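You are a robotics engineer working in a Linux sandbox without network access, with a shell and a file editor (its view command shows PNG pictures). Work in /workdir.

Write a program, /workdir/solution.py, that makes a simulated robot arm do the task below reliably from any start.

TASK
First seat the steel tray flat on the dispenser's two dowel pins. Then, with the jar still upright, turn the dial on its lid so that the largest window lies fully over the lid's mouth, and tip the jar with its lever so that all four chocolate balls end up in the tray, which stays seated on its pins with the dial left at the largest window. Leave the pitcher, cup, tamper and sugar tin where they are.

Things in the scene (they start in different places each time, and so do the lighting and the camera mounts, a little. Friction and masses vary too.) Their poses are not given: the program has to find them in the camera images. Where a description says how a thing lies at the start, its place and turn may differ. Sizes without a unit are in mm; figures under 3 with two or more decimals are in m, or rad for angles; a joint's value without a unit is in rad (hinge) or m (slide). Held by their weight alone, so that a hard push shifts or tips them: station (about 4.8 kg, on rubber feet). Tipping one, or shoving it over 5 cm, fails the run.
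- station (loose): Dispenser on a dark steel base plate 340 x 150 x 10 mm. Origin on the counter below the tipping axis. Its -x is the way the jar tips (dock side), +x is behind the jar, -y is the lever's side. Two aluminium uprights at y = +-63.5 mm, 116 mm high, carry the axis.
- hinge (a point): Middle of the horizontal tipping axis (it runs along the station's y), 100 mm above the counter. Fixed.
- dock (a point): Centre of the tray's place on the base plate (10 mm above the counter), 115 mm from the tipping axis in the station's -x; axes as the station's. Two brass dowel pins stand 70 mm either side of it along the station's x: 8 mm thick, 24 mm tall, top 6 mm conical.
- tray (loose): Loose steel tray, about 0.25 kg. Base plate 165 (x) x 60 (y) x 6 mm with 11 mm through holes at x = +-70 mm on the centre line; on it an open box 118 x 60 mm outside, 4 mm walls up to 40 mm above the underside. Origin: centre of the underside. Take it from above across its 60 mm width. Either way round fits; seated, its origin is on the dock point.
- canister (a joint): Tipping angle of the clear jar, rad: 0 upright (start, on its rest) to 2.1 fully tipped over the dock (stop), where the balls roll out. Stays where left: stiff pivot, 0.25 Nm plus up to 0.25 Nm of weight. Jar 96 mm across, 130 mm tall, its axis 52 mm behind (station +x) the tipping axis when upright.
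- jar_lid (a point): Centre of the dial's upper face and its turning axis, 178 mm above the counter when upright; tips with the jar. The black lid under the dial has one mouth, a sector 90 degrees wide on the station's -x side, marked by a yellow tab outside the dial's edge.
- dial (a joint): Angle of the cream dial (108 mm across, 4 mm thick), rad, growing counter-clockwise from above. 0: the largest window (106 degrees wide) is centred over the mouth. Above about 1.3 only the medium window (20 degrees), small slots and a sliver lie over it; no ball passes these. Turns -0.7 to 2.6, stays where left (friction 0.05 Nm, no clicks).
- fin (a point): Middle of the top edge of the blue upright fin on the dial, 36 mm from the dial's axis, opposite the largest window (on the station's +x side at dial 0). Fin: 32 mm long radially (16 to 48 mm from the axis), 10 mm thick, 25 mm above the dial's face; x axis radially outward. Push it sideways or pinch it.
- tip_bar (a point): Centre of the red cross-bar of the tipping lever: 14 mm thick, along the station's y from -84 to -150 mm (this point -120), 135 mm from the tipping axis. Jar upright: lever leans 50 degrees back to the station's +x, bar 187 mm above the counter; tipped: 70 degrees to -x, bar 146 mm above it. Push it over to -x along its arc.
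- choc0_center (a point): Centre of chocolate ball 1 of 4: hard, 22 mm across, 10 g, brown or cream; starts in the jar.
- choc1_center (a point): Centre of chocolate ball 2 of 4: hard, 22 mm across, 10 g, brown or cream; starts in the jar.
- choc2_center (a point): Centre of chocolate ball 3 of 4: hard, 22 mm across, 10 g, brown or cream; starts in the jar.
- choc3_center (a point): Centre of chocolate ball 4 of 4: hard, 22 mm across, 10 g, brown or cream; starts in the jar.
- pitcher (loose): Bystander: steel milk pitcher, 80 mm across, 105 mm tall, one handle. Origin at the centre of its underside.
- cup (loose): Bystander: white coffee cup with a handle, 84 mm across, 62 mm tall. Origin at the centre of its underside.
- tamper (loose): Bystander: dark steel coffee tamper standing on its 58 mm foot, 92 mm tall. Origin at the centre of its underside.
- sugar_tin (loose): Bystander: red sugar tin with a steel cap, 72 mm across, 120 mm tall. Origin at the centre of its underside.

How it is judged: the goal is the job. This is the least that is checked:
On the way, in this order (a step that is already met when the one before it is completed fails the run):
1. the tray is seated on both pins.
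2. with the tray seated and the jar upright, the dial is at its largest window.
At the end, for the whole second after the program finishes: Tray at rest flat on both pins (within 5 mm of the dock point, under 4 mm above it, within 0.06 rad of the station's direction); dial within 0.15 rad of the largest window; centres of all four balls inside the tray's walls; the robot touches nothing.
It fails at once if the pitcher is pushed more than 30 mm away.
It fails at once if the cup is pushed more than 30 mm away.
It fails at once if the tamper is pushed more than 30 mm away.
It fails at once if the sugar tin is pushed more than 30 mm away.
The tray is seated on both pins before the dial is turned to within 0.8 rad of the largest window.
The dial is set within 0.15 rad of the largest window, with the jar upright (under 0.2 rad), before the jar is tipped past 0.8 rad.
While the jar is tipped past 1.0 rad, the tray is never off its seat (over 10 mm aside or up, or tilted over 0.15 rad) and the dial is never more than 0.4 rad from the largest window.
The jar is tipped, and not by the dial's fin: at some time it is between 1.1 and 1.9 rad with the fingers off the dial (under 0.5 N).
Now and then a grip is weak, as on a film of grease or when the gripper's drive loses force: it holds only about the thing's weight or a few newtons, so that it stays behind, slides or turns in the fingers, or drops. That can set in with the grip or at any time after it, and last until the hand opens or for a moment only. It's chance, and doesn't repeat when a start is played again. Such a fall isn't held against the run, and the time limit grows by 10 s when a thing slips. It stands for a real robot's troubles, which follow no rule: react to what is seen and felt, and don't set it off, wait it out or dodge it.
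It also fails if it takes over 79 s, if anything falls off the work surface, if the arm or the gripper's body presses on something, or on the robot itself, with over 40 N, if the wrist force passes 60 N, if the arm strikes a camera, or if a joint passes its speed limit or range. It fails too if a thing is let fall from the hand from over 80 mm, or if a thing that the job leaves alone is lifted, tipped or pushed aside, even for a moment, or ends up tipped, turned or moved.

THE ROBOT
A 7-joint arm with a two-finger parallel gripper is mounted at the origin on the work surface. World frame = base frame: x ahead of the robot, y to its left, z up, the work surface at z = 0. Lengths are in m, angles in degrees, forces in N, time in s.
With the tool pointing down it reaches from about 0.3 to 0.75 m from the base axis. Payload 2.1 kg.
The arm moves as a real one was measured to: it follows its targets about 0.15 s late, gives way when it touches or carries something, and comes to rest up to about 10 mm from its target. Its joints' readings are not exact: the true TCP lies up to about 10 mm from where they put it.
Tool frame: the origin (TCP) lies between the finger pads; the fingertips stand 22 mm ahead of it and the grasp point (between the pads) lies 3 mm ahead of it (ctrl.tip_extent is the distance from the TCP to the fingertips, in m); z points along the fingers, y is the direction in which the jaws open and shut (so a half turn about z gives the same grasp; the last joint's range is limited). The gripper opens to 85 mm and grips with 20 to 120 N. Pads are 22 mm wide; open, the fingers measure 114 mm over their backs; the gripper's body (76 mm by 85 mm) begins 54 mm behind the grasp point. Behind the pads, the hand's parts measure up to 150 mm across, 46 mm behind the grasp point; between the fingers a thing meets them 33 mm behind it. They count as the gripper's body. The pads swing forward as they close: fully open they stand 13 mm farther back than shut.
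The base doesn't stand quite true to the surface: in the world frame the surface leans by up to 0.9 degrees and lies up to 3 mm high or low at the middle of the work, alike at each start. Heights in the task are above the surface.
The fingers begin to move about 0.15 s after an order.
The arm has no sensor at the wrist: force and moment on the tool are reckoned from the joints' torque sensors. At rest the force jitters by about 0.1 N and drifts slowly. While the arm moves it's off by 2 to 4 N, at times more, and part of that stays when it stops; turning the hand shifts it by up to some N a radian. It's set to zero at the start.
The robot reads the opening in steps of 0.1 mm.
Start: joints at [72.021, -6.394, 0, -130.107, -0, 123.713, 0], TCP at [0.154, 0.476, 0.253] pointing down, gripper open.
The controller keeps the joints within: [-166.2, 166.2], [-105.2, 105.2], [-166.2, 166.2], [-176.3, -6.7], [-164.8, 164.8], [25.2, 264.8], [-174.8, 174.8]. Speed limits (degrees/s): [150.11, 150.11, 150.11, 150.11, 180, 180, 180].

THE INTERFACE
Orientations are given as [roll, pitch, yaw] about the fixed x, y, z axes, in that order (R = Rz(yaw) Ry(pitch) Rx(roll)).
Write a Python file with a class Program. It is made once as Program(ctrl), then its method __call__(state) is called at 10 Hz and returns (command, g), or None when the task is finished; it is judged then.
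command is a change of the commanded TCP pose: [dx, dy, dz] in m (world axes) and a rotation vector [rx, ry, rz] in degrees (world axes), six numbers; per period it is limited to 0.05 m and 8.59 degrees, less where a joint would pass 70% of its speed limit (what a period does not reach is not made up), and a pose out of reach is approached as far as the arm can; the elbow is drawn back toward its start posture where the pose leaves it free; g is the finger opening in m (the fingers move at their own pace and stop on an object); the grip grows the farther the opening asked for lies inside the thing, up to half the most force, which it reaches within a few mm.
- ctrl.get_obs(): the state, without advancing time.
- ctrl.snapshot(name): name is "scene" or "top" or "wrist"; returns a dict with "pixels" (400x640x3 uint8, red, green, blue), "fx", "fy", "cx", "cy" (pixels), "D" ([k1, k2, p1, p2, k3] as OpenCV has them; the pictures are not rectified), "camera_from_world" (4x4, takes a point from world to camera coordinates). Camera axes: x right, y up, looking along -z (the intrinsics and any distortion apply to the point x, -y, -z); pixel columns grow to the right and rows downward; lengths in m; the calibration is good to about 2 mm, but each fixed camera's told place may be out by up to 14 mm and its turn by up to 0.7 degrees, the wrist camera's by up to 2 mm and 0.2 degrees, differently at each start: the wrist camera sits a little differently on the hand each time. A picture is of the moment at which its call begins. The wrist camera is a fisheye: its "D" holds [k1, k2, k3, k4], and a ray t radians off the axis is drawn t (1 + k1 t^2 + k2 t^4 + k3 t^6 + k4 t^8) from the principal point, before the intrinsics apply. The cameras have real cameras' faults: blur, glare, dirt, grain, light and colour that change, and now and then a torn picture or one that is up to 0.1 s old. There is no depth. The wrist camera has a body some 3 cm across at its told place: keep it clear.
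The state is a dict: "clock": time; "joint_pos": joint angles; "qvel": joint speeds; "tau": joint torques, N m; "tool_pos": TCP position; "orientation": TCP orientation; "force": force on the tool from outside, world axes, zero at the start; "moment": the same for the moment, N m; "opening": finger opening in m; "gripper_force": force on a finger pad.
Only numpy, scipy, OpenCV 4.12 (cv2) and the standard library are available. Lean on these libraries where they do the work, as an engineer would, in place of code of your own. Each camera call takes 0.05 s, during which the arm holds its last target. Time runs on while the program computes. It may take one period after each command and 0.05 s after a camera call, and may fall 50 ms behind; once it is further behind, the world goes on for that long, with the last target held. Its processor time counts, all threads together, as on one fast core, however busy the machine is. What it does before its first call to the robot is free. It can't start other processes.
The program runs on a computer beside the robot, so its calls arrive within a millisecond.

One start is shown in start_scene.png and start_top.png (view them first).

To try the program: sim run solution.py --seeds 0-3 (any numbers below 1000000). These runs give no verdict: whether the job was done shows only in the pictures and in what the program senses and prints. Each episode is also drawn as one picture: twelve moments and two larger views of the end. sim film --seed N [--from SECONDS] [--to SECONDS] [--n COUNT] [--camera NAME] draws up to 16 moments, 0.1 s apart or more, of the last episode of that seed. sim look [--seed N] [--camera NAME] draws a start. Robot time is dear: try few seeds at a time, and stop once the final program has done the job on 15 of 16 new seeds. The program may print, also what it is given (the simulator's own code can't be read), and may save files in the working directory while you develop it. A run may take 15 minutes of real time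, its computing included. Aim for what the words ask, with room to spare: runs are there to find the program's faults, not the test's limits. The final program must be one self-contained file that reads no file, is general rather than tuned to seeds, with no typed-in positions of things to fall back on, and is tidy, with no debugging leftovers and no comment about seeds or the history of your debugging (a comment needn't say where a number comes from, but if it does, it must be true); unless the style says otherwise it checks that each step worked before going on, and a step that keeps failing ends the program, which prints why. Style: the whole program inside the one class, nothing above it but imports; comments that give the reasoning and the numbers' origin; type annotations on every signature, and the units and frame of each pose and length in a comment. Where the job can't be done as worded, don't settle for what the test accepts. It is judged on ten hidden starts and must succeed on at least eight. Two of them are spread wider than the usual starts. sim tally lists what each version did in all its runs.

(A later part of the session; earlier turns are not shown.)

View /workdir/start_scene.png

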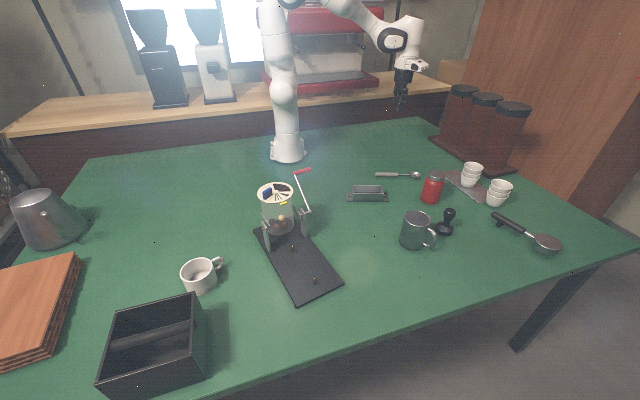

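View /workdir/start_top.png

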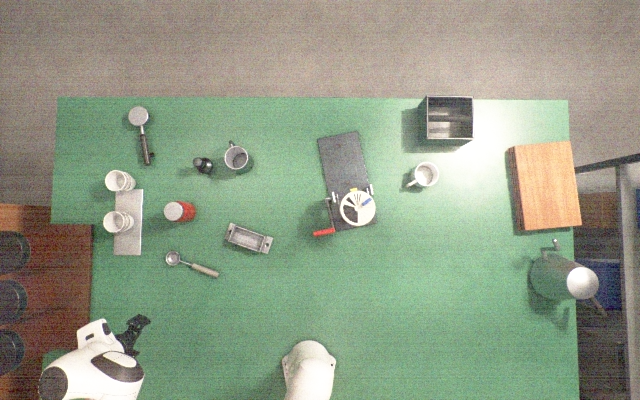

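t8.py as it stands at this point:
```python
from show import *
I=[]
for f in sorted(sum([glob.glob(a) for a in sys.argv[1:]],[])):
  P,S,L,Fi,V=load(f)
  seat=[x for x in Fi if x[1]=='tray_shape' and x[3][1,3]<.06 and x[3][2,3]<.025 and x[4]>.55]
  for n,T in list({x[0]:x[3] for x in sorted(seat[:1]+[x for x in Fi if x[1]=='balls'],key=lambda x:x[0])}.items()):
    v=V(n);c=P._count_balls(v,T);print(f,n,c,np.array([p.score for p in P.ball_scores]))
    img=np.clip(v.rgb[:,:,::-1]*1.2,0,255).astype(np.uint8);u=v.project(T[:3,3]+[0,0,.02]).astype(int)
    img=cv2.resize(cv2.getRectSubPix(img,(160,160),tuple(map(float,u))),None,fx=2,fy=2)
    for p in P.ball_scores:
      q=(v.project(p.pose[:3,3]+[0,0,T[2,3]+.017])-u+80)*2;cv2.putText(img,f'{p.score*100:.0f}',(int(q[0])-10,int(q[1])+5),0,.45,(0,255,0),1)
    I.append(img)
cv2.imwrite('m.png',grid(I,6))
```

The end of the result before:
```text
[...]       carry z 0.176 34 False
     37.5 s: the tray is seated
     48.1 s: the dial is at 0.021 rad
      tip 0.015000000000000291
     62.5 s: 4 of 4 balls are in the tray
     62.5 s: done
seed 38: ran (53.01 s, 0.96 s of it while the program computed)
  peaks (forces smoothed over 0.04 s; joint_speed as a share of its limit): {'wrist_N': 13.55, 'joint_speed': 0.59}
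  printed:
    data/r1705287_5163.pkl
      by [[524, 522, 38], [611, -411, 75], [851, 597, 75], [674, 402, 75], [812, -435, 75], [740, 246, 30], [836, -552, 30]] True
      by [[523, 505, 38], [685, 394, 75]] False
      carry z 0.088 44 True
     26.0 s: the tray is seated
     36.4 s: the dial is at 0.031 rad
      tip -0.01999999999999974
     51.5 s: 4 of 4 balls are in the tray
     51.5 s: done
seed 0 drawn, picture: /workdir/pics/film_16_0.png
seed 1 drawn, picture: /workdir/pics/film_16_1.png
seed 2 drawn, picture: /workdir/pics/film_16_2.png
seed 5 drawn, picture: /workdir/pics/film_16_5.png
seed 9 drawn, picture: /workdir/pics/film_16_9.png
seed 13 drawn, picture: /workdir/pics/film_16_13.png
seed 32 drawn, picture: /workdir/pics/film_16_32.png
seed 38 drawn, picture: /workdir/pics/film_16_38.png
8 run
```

```bash
cd /workdir; python3 t8.py 'data/r169*' 'data/r170*'; cp m.png m2.png; python3 show.py data/r1696968_25459.pkl; sed -n 1,45p o1.txt | grep shape| cut -c1-110; python3 show.py data/r1696968_25459.pkl t 11.5 13.5;  python3 show.py data/r1705023_4778.pkl t 16.4 18.2
```

View /workdir/m2.png

View /workdir/m.png

```text
data/r1696966_25463.pkl 27 0 [0.34 0.28 0.22 0.2  0.19 0.15]
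data/r1696966_25463.pkl 39 3 [0.89 0.85 0.56 0.37 0.35 0.25]
data/r1696966_25463.pkl 42 3 [0.88 0.81 0.58 0.45 0.41 0.21]
data/r1696966_25463.pkl 48 3 [0.91 0.88 0.59 0.37 0.31 0.27]
data/r1696966_25463.pkl 51 3 [0.89 0.82 0.58 0.47 0.43 0.22]
data/r1696968_25459.pkl 48 4 [1.1  1.04 0.88 0.86 0.39 0.26]
data/r1696972_25460.pkl 30 0 [0.36 0.31 0.31 0.29 0.23 0.2 ]
data/r1696972_25460.pkl 42 4 [0.95 0.91 0.71 0.61 0.37 0.27]
data/r1696991_25462.pkl 27 0 [0.31 0.29 0.28 0.26 0.19 0.19]
data/r1696991_25462.pkl 39 4 [1.17 0.9  0.7  0.67 0.29 0.28]
data/r1703121_1918.pkl 27 0 [0.32 0.3  0.28 0.24 0.2  0.19]
data/r1703121_1918.pkl 39 3 [0.9  0.84 0.58 0.53 0.33 0.29]
data/r1703121_1918.pkl 42 4 [0.9  0.85 0.6  0.57 0.35 0.2 ]
data/r1703570_2504.pkl 27 0 [0.38 0.37 0.33 0.2  0.19 0.17]
data/r1703570_2504.pkl 39 4 [1.09 1.09 0.93 0.74 0.37 0.36]
data/r1705023_4778.pkl 36 0 [ 0.4   0.33  0.32  0.22  0.16 -1.  ]
data/r1705023_4778.pkl 48 4 [1.12 0.95 0.83 0.68 0.37 0.33]
data/r1705287_5163.pkl 27 0 [0.47 0.43 0.36 0.26 0.24 0.19]
data/r1705287_5163.pkl 39 4 [1.17 1.05 0.92 0.83 0.38 0.31]
        4.5 [9] station_shape 0.45 [586.7 -93.2   6.8] [  1.06   0.62 164.91]
        4.5 [9] station_shape 0.27 [605.2 -98.4   3.2] [ -0.24   0.31 165.02]
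        7.7 [12] tray_shape 0.48 [497.4 285.6   9.7] [  0.23   0.18 -55.84]
        7.7 [12] tray_shape 0.36 [504.1 276.    9.9] [  0.39  -0.02 -55.76]
        9.4 [15] tray_shape 0.57 [493.8 289.    6.4] [  0.2   -0.04 -55.44]
       15.6 [21] tray_shape 0.48 [502.7 288.5  12.5] [  0.4    3.62 -55.81]
       15.6 [21] tray_shape 0.33 [516.1 262.2  10.5] [ -5.26  -2.2  -55.33]
       17.1 [24] tray_shape 0.46 [499.1 291.6   5.6] [  0.38   2.99 -55.54]
       20.9 [27] held_shape 0.43 [500.  293.5  30.6] [  0.36   2.35 -55.68]
       20.9 [27] held_shape 0.43 [500.  293.7  28.8] [  0.39   4.06 -55.62]
       20.9 [27] held_shape 0.42 [497.5 293.2  24.6] [  0.41   0.18 -55.66]
       20.9 [27] held_shape 0.47 [499.9 293.3  34.6] [  0.38  -1.87 -55.76]
       20.9 [27] held_shape 0.43 [500.  293.8  28.7] [  0.39   4.21 -55.61]
       20.9 [27] held_shape 0.26 [500.9 287.9  31.7] [  0.22  -7.82 -55.42]
       20.9 [27] held_shape 0.26 [497.1 292.2  36.9] [  0.36  16.79 -55.39]
       20.9 [27] held_shape 0.24 [501.4 287.8  36.1] [  0.18 -10.94 -55.51]
       20.9 [27] held_shape 0.24 [496.4 293.1  35.2] [  0.36  19.31 -55.38]
       25.7 [30] held_shape 0.48 [ 720.9 -127.4   62.2] [ -1.14  -3.43 -14.37]
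       25.7 [30] held_shape 0.48 [ 720.9 -127.4   61.9] [ -1.14  -3.3  -14.38]
       25.7 [30] held_shape 0.41 [ 720.7 -127.4   57.2] [ -1.15   0.94 -14.42]
       25.7 [30] held_shape 0.55 [ 720.8 -127.4   63.4] [ -1.17  -4.88 -14.34]
       25.7 [30] held_shape 0.42 [ 720.9 -127.5   58.5] [ -1.15   0.7  -14.43]
       25.7 [30] held_shape 0.55 [ 720.9 -127.3   63.9] [ -1.16  -5.43 -14.3 ]
       25.7 [30] held_shape 0.29 [ 719.6 -130.1   64.9] [ -1.16  12.6  -14.54]
       25.7 [30] held_shape 0.17 [ 726.5 -131.5   63.8] [ -1.2  -14.08 -13.99]
       25.7 [30] held_shape 0.27 [ 717.8 -130.    61.5] [ -1.13  17.13 -14.61]
       25.7 [30] dock_shape 0.64 [587.8 -90.8   3.8] [  0.96   0.61 165.14]
       25.7 [30] dock_shape 0.65 [587.7 -90.9   3.7] [  0.9    0.58 165.24]
       27.0 [33] held_shape 0.57 [ 698.3 -119.3   44.6] [ -0.9    0.93 -14.79]
       27.0 [33] held_shape 0.55 [ 698.2 -119.3   44.2] [ -0.9    1.08 -14.8 ]
       27.0 [33] held_shape 0.46 [ 697.4 -119.1   37.9] [ -0.97   5.79 -14.82]
       27.0 [33] held_shape 0.64 [ 698.3 -119.3   46. ] [ -0.94  -0.78 -14.76]
       27.0 [33] held_shape 0.46 [ 697.8 -119.2   40.2] [ -0.82   5.28 -14.9 ]
       27.0 [33] held_shape 0.65 [ 698.4 -119.3   46.3] [ -0.93  -1.04 -14.72]
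       27.0 [33] held_shape 0.32 [ 696.9 -122.3   47.6] [ -0.85  17.41 -14.96]
       27.0 [33] held_shape 0.26 [ 706.1 -127.    38.1] [ -0.7  -10.22 -14.53]
       27.0 [33] held_shape 0.32 [ 694.7 -122.2   44.6] [ -0.77  22.18 -15.02]
11.56 [493.73 289.    33.93] e [ 0.8  0.4 -2.1] [ 0.  -0.1  0. ] tr [-5.6 -1.7  4.8] F [ 0.  -7.7 -1.3] g 74 74.0 0.0
11.66 [493.73 289.    33.93] e [ 0.7  0.4 -1.7] [ 0.  -0.1  0. ] tr [-5.6 -1.7  4.8] F [ 0.1 -7.7 -1.1] g 50 74.0 0.0
11.76 [493.73 289.    33.93] e [ 0.6  0.3 -1.3] [ 0.  -0.1  0. ] tr [-5.5 -1.8  4.8] F [ 0.6 -8.2 -1. ] g 50 74.0 0.0
11.86 [493.73 289.    33.93] e [ 0.5  0.2 -1. ] [ 0.1 -0.1  0. ] tr [-5.5 -1.9  4.8] F [ 1.3 -7.9 -1.7] g 50 68.3 0.0
11.96 [493.73 289.    33.93] e [-0.6 -0.4  0.2] [-0.1  0.1  0. ] tr [-5.3 -2.1  4.8] F [ 3.5 -7.  -3.4] g 50 59.1 67.2
12.06 [493.73 289.    37.71] e [-1.2 -0.8 -3.6] [-0.1  0.1  0. ] tr [-4.2 -1.4 10.7] F [ 2.3 -7.7 -4.3] g 50 59.1 67.2
12.16 [493.73 289.    46.44] e [ -2.3  -1.4 -13.1] [-0.1  0.2  0. ] tr [-3.9 -1.1 11.8] F [ 2.1 -7.2 -2.1] g 50 59.1 67.6
12.26 [493.73 289.    56.15] e [ -1.4  -0.9 -21. ] [-0.   0.1  0. ] tr [-3.8 -0.8  9.6] F [ 0.2 -6.8 -4.3] g 50 59.6 27.4
12.36 [493.73 289.    62.9 ] e [  0.4   0.2 -20.8] [ 0.1 -0.2  0. ] tr [-4.  -0.6  7.4] F [ 0.3 -7.7 -2.2] g 50 59.6 19.2
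12.46 [493.73 289.    63.93] e [  1.2   0.6 -11.2] [ 0.2 -0.3  0. ] tr [-4.3 -0.5  5.9] F [ 0.8 -8.6 -2.9] g 50 59.6 12.8
12.56 [493.73 289.    63.93] e [ 1.4  0.7 -1.3] [ 0.2 -0.3  0. ] tr [-4.   0.1  7.8] F [-0.6 -8.4 -2.7] g 50 57.0 0.1
12.66 [493.73 289.    63.93] e [0.7 0.3 3.6] [ 0.1 -0.2  0. ] tr [5.3 5.9 1. ] F [ 2.1 -8.  -1.1] g 50 50.0 0.0
12.76 [493.73 289.    63.93] e [0.9 0.4 4.4] [ 0.1 -0.2  0. ] tr [6.5 6.7 0.3] F [ 1.9 -7.3 -1.7] g 50 50.0 0.0
12.86 [494.66 289.44  68.24] e [0. 0. 0.] [0. 0. 0.] tr [6.5 6.6 0.3] F [ 2.2 -7.4 -1.3] g 50 50.0 0.0
13.11 [494.66 289.44  68.24] e [ 0.3  0.2 -1.9] [-0.  0.  0.] tr [-5.2 -0.2  8.7] F [ 2.7 -8.  -0.5] g 50 50.0 0.0
13.21 [496.08 290.27  67.26] e [0. 0. 0.] [0. 0. 0.] tr [-6.1 -0.8  5.4] F [ 1.9 -8.8 -0.6] g 74 50.0 0.0
13.31 [496.08 290.27  67.26] e [0.7 0.4 1.3] [ 0.1 -0.1  0. ] tr [-6.2 -0.8  5.4] F [ 0.6 -9.7 -1.5] g 74 50.0 0.0
13.41 [496.08 290.27  67.26] e [0.5 0.3 2.1] [ 0.  -0.1  0. ] tr [-6.1 -0.9  5.4] F [-0.4 -8.5 -0.3] g 74 55.8 0.0
16.48 [529.13 312.27  33.09] e [ 0.2 -0.  -0.9] [-0.  -0.  -0.1] tr [-3.8 -2.4  3.4] F [-0.7  0.1  1.6] g 74 74.0 0.0
16.58 [529.13 312.27  33.09] e [ 0.7  0.3 -2.2] [ 0. -0. -0.] tr [-5.4 -3.3  3.7] F [-0.2  0.3  1.4] g 74 74.0 0.0
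16.68 [529.13 312.27  33.09] e [ 0.8  0.3 -2.1] [ 0. -0.  0.] tr [-6.4 -1.9  4. ] F [-0.1  0.3  1.8] g 74 74.0 0.0
16.78 [529.13 312.27  33.09] e [ 0.8  0.4 -2. ] [ 0.  -0.1  0.1] tr [-6.6 -1.9  4.3] F [-0.5 -0.3  1.5] g 74 74.0 0.0
16.88 [529.13 312.27  33.09] e [ 0.8  0.4 -1.7] [ 0.  -0.1  0.1] tr [-6.5 -2.   4.3] F [-0.2 -0.5  1.8] g 50 74.0 0.0
16.98 [529.13 312.27  33.09] e [ 0.7  0.3 -1.5] [ 0.  -0.1  0. ] tr [-5.7 -3.3  4.3] F [-0.5 -0.   1.5] g 50 74.0 0.0
17.08 [529.13 312.27  33.09] e [ 0.7  0.3 -1.2] [ 0.1 -0.1 -0.1] tr [-5.8 -3.2  4.3] F [ 0.1 -0.1  0.5] g 50 68.3 0.0
17.18 [529.13 312.27  33.09] e [0.4 0.4 0. ] [ 0.  -0.1 -0.1] tr [-6.4 -1.9  4.2] F [ 0.4 -0.6 -1.5] g 50 59.2 67.1
17.28 [529.13 312.27  36.88] e [-1.  -0.4 -4.5] [-0.1  0.1 -0.1] tr [-5.5 -1.3 10.4] F [-1.9 -1.6 -1.8] g 50 59.2 67.4
17.38 [529.13 312.27  45.6 ] e [ -1.1  -0.4 -13.2] [-0.1  0.1 -0.1] tr [-5.4 -1.1 11.5] F [-2.2 -1.9 -2.1] g 50 59.2 67.1
17.48 [529.13 312.27  55.32] e [ -0.5   0.  -21.2] [ 0.  -0.  -0.1] tr [-6.  -0.   9.3] F [-1.2 -0.8 -2.3] g 50 59.8 8.8
17.58 [529.13 312.27  62.06] e [  1.3   1.1 -19.9] [ 0.2 -0.3 -0. ] tr [-6.3  0.   7. ] F [-3.5 -0.2 -1.9] g 50 59.8 6.5
17.68 [529.13 312.27  63.09] e [ 2.4  1.7 -9. ] [ 0.3 -0.5 -0. ] tr [-6.6 -0.3  5.2] F [-2.2 -0.9 -0.9] g 50 59.8 4.1
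17.78 [531.77 314.02  64.08] e [0. 0. 0.] [0. 0. 0.] tr [-6.3 -0.7  9.2] F [-1.9  1.7 -0.2] g 50 55.4 0.0
17.88 [531.77 314.02  64.08] e [-0.9 -0.2  4. ] [-0.1  0.1  0. ] tr [6.5 5.6 0.9] F [-1.3  0.5 -1.8] g 50 50.0 0.0
17.98 [530.58 313.74  68.18] e [0. 0. 0.] [0. 0. 0.] tr [ 5.5  5.2 -2.5] F [-1.3  0.5 -2.5] g 74 50.0 0.0
18.08 [530.58 313.74  68.18] e [0.4 0.3 0.1] [ 0.1 -0.1  0. ] tr [ 5.5  5.2 -2.5] F [-0.9  0.7 -1.9] g 74 50.0 0.0
18.18 [530.58 313.74  68.18] e [ 0.9  0.6 -0.1] [ 0.1 -0.1  0. ] tr [ 5.5  5.2 -2.5] F [ 0.3  0.6 -1.4] g 74 55.8 0.0
Traceback (most recent call last):
  File "/workdir/show.py", line 27, in <module>
    if hasattr(P,x[1]): draw(P,v,getattr(P,x[1]),x[3],img,col=[(0,0,255),(255,0,0),(0,255,255)][j],covers=x[5][1] if len(x[5])==2 and x[1]=='dock_shape' else ())
                                                              ~~~~~~~~~~~~~~~~~~~~~~~~~~~~~~~~~^^^
IndexError: list index out of range
```

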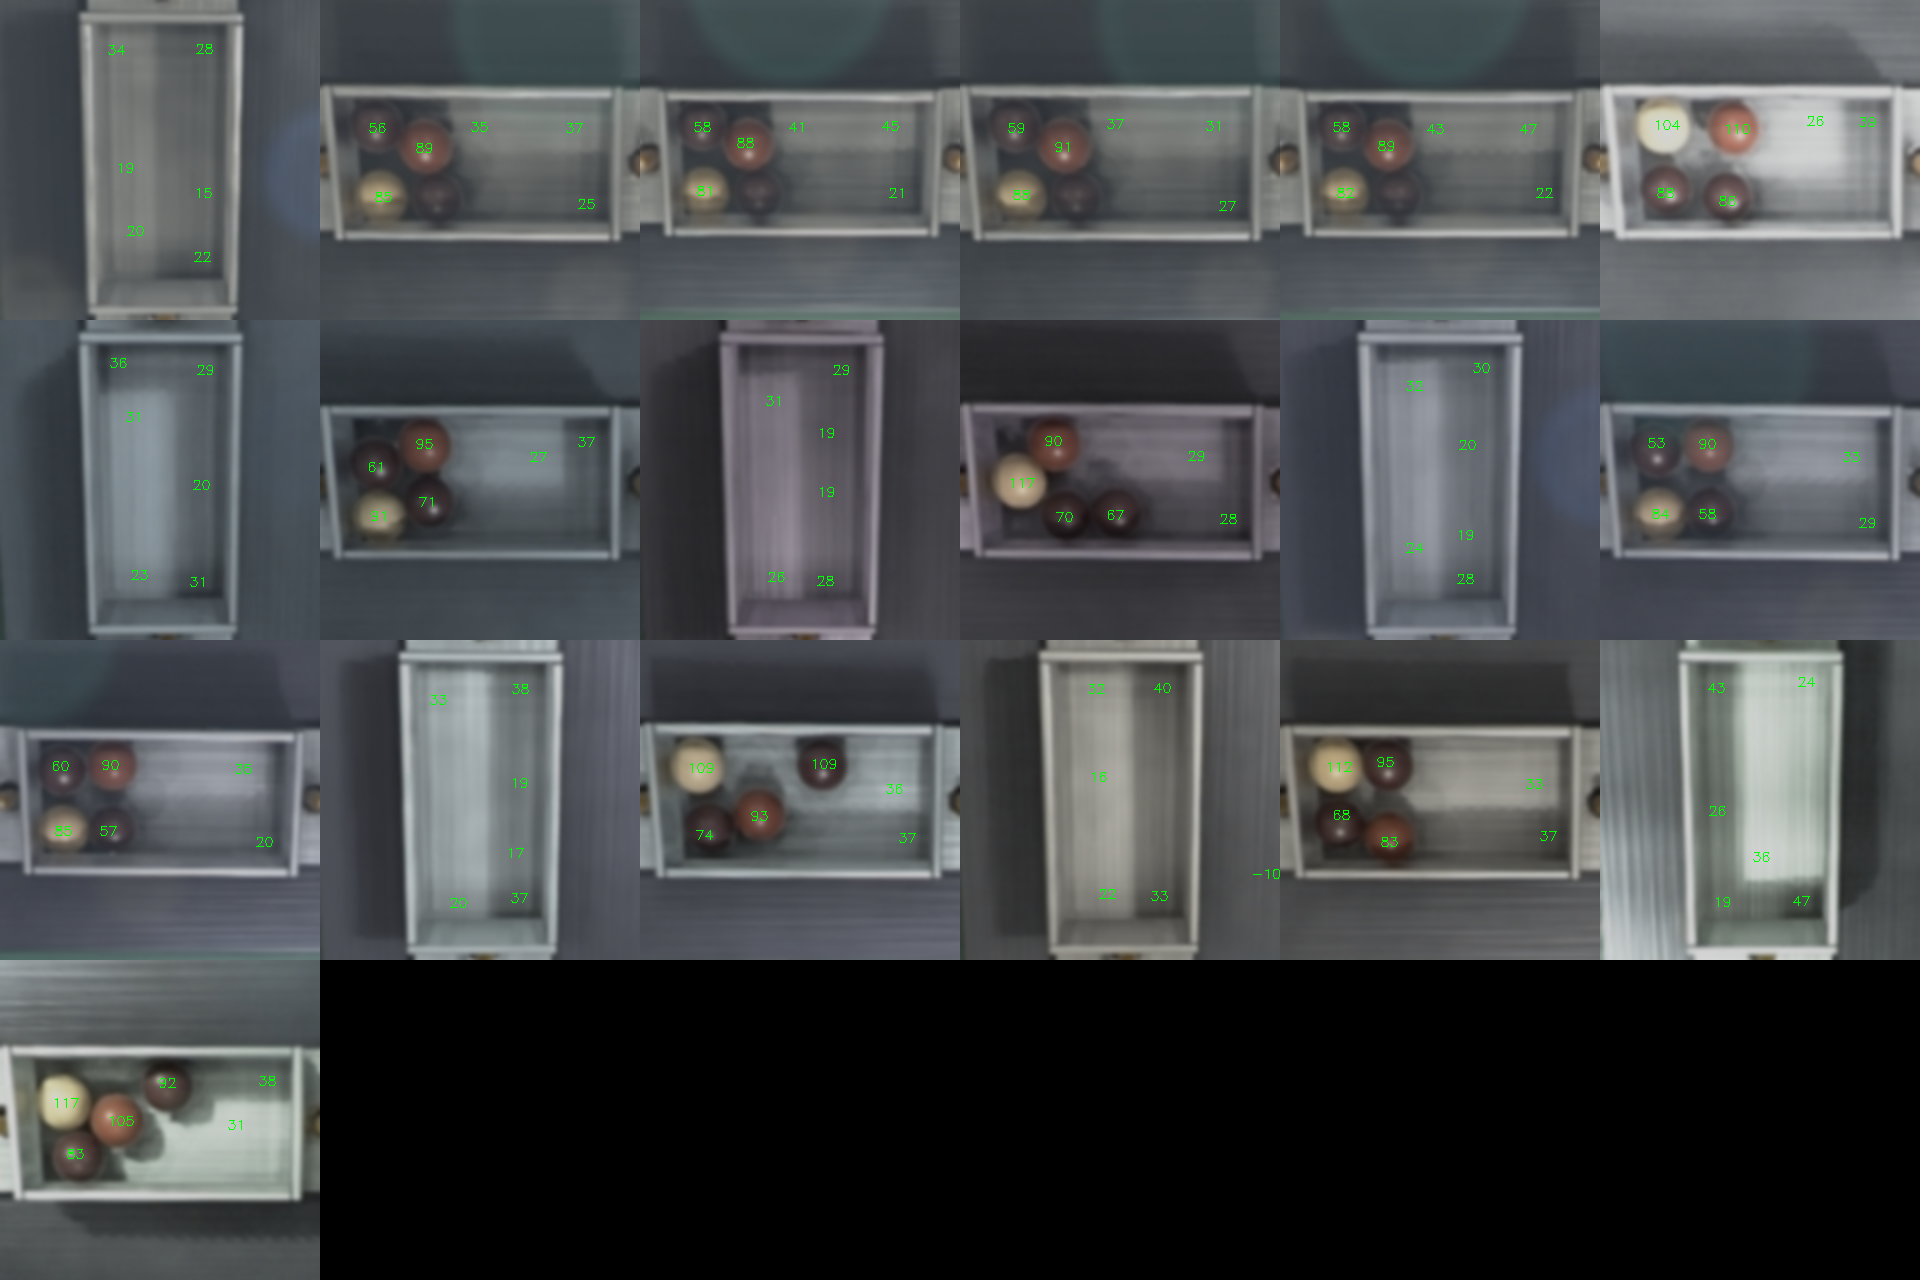

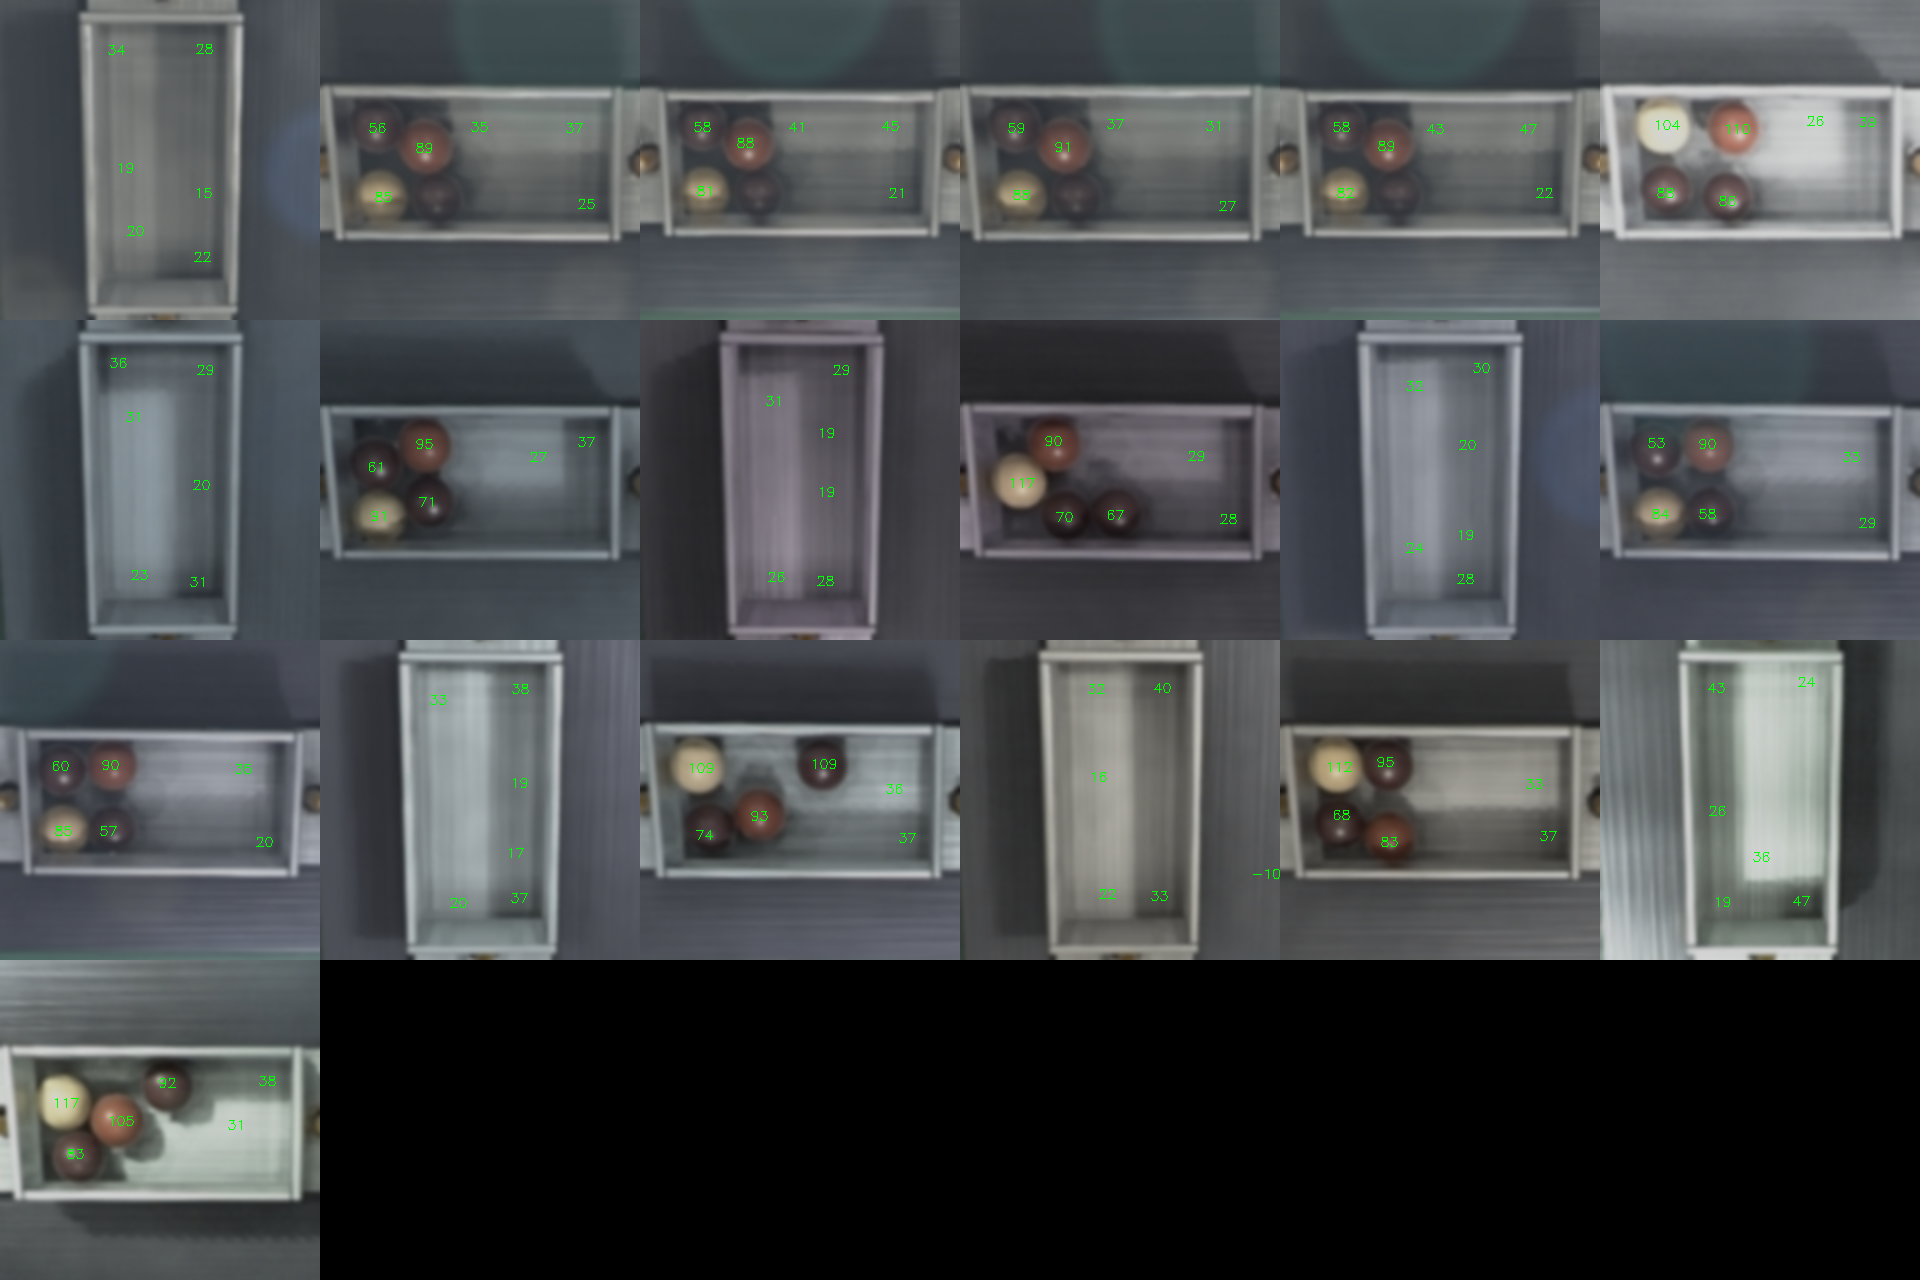

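```bash
cd /workdir; sed -i 's/(0,255,255)\]\[j\]/(0,255,255),(255,0,255),(0,255,0)][j]/' show.py; python3 show.py data/r1696968_25459.pkl 12 15 21 24 27 30 33 36 39;  python3 show.py data/r1696968_25459.pkl t 19 29 | awk 'NR%3==0'; sed -n 45,56p o1.txt
```

View /workdir/m.png

```text
19.26 [499.8  290.33  33.02] e [ 0.8  0.6 -2.1] [ 0.  -0.1  0. ] tr [-5.1 -2.6  4.8] F [ 2.9 -8.4 -0.8] g 74 74.0 0.0
19.56 [499.8  290.33  33.02] e [ 0.5  0.4 -1. ] [ 0.  -0.1  0. ] tr [-5.1 -2.4  4.8] F [ 3.1 -8.  -1.2] g 50 68.3 0.0
19.86 [499.8  290.33  45.53] e [ -2.3  -1.1 -13.1] [-0.1  0.2  0. ] tr [-2.6 -3.6 11.7] F [ 1.3 -8.3 -3.2] g 50 59.2 67.3
20.16 [499.8  290.33  63.02] e [  1.6   1.4 -11.9] [ 0.2 -0.4  0. ] tr [-2.4 -4.4  6. ] F [ 2.1 -8.7 -3.8] g 50 59.6 33.6
20.46 [499.8  290.33  63.02] e [0.7 0.5 2.1] [ 0.2 -0.1 -0. ] tr [ 2.1 -1.3  2. ] F [ 2.7 -8.9 -4.6] g 50 59.0 71.0
20.76 [499.8  290.33  63.02] e [-0.3 -0.2  0.5] [-0.  0. -0.] tr [7.9 4.6 0.8] F [ 3.3 -7.9 -3.2] g 50 59.0 71.0
21.34 [499.8  290.33  84.34] e [  1.4   0.7 -19.1] [ 0.1 -0.1 -0. ] tr [-3.6 -4.4  5.8] F [ 1.4 -7.3 -4.1] g 50 59.0 71.0
21.64 [504.12 280.96  84.34] e [-3.7  9.8  3. ] [ 0.1 -0.1 -1.4] tr [ 1.6 -5.2  3. ] F [ 2.  -6.9 -5.4] g 50 59.0 71.0
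21.94 [517.48 256.28  84.34] e [-10.9  18.5   1.3] [ 0.1  0.1 -3.6] tr [ 5.  -3.8  2.7] F [ 1.2 -6.2 -2.9] g 50 59.0 71.0
22.24 [542.59 220.48  84.34] e [-19.3  26.4   1.3] [ 0.1 -0.  -4.7] tr [ 5.3 -3.8  2.7] F [ 0.  -6.1 -2.8] g 50 59.0 71.1
22.54 [581.26 179.19  84.34] e [-30.6  29.3   2.3] [ 0.2 -0.2 -4.2] tr [ 5.5 -4.   2.6] F [ 1.6 -7.2 -3.9] g 50 59.0 71.2
22.84 [631.14 136.74  84.34] e [-40.6  29.4   3.4] [ 0.3 -0.4 -2.6] tr [ 5.5 -4.4  2.5] F [ 1.  -6.6 -1.8] g 50 59.0 71.2
23.14 [684.76  92.63  84.34] e [-44.6  30.6   4. ] [ 0.3 -0.5 -1.2] tr [ 5.8 -5.4  2.3] F [ 3.5 -6.4 -4.9] g 50 59.0 71.2
23.44 [729.34  40.91  84.34] e [-37.2  36.7   3.7] [ 0.2 -0.5 -1.6] tr [ 5.5 -6.5  2.1] F [ 2.2 -5.7 -3. ] g 50 59.0 71.2
23.74 [747.47 -17.65  84.34] e [-14.6  41.    1.9] [ 0.  -0.2 -4. ] tr [ 5.2 -3.6  2.1] F [ 3.7 -4.6 -4.6] g 50 59.0 71.2
24.04 [742.77 -68.37  84.34] e [ 8.1 35.2 -0.6] [ 0.1 -0.2 -5.3] tr [ 4.  -3.5  6. ] F [ 4.9 -5.5 -4.4] g 50 59.0 71.3
24.34 [ 731.71 -104.51   84.34] e [15.  21.2 -1. ] [-0.1  0.1 -4.6] tr [ 4.6 -2.5  6.1] F [ 4.8 -6.8 -2.9] g 50 59.0 71.3
24.64 [ 723.1  -125.46   84.34] e [13.6 10.1 -1.3] [-0.   0.4 -2.6] tr [ 3.8 -2.8  6.3] F [ 1.7 -4.9 -2.1] g 50 59.0 71.3
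24.94 [ 721.09 -129.92   87.75] e [ 6.8 -1.6 -4.1] [ 0.1  0.3 -0. ] tr [ 1.7 -2.8  9. ] F [ 3.4 -4.5 -3.4] g 50 59.0 71.3
25.24 [ 721.09 -129.92   91.16] e [ 3.7 -3.  -1.2] [-0.1  0.1  0.7] tr [-0.5 -2.   7.2] F [ 3.  -6.  -3.8] g 50 59.0 71.3
25.54 [ 721.09 -129.92   91.16] e [ 0.5 -1.1  0.2] [-0.1  0.1  0.7] tr [-1.1 -1.1  7. ] F [ 3.2 -5.5 -2.3] g 50 59.0 71.3
26.17 [ 712.31 -126.35   87.44] e [ 8.7 -3.1  3.9] [-0.6 -1.8  0.5] tr [-9.4  4.9  6.9] F [ 3.7 -5.3 -1.3] g 50 59.0 71.3
26.47 [ 701.08 -121.92   73.67] e [ 6.  -2.7  9.3] [-0.6 -1.6  0.3] tr [ 3.5 -2.8  7.5] F [ 4.3 -6.1 -3. ] g 50 59.0 71.3
26.77 [ 701.08 -121.92   73.67] e [ 0.3 -0.5  1. ] [-0.1 -0.   0.2] tr [3.5 0.5 0.9] F [ 3.5 -6.3 -4.1] g 50 59.0 71.3
27.38 [ 701.04 -121.78   74.  ] e [-0.6  0.1 -1. ] [-0.   0.1 -0.2] tr [ 2.2 -1.5  2.2] F [ 4.2 -5.4 -4.4] g 50 59.0 71.3
27.68 [ 701.04 -121.78   64.  ] e [-0.2  0.   9.5] [ 0.  -0.   0.1] tr [ 7.8 -0.3  0.9] F [ 3.5 -5.  -4.5] g 50 59.0 71.3
27.98 [ 701.04 -121.78   49.  ] e [-0.5  0.1 12.2] [0.  0.1 0. ] tr [ 7.7 -2.6 -0.5] F [ 2.  -5.7 -2.5] g 50 59.0 71.4
28.28 [ 701.08 -121.68   47.81] e [0. 0. 0.] [0. 0. 0.] tr [ 7.4 -0.4 -4.7] F [ 2.  -5.2  0.2] g 74 59.0 71.5
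28.58 [ 701.08 -121.68   47.81] e [-0.4  0.1 -1.9] [0.  0.1 0. ] tr [ 7.2 -1.1 -4.7] F [ 4.  -5.7 -1.3] g 74 74.0 0.0
28.88 [ 701.08 -121.68   81.15] e [  0.5  -0.1 -33.1] [-0.  -0.1  0. ] tr [-7.8  0.6  5.6] F [ 2.5 -5.2 -2.2] g 74 74.0 0.0
       27.0 [33] held_shape 0.32 [ 694.7 -122.2   44.6] [ -0.77  22.18 -15.02]
     27.0 s: the tray has slipped in the fingers
       30.9 [36] tray_shape 0.47 [ 698.9 -125.3   21.6] [ -1.27   0.56 -14.96]
       30.9 [36] tray_shape 0.46 [ 699.  -125.5   22.5] [ -1.56   1.13 -15.09]
       30.9 [36] dock_shape 0.70 [589.3 -95.5   3.1] [  0.9    0.63 165.03]
     30.9 s: the tray is seated
       33.4 [39] disc_shape 0.71 [536.4 -73.  186.6] [  0.89   0.64 165.04]
       33.4 [39] dial_shape 0.72 [536.4 -72.9 186.6] [   0.81   -1.07 -113.07]
       40.6 [42] disc_shape 0.70 [538.6 -75.  185.4] [  0.9    0.63 165.03]
       40.6 [42] dial_shape 0.65 [538.8 -74.9 185.6] [  1.26  -0.05 165.89]
     40.6 s: the dial is at 0.015 rad
      tip 2.7755575615628914e-16
```

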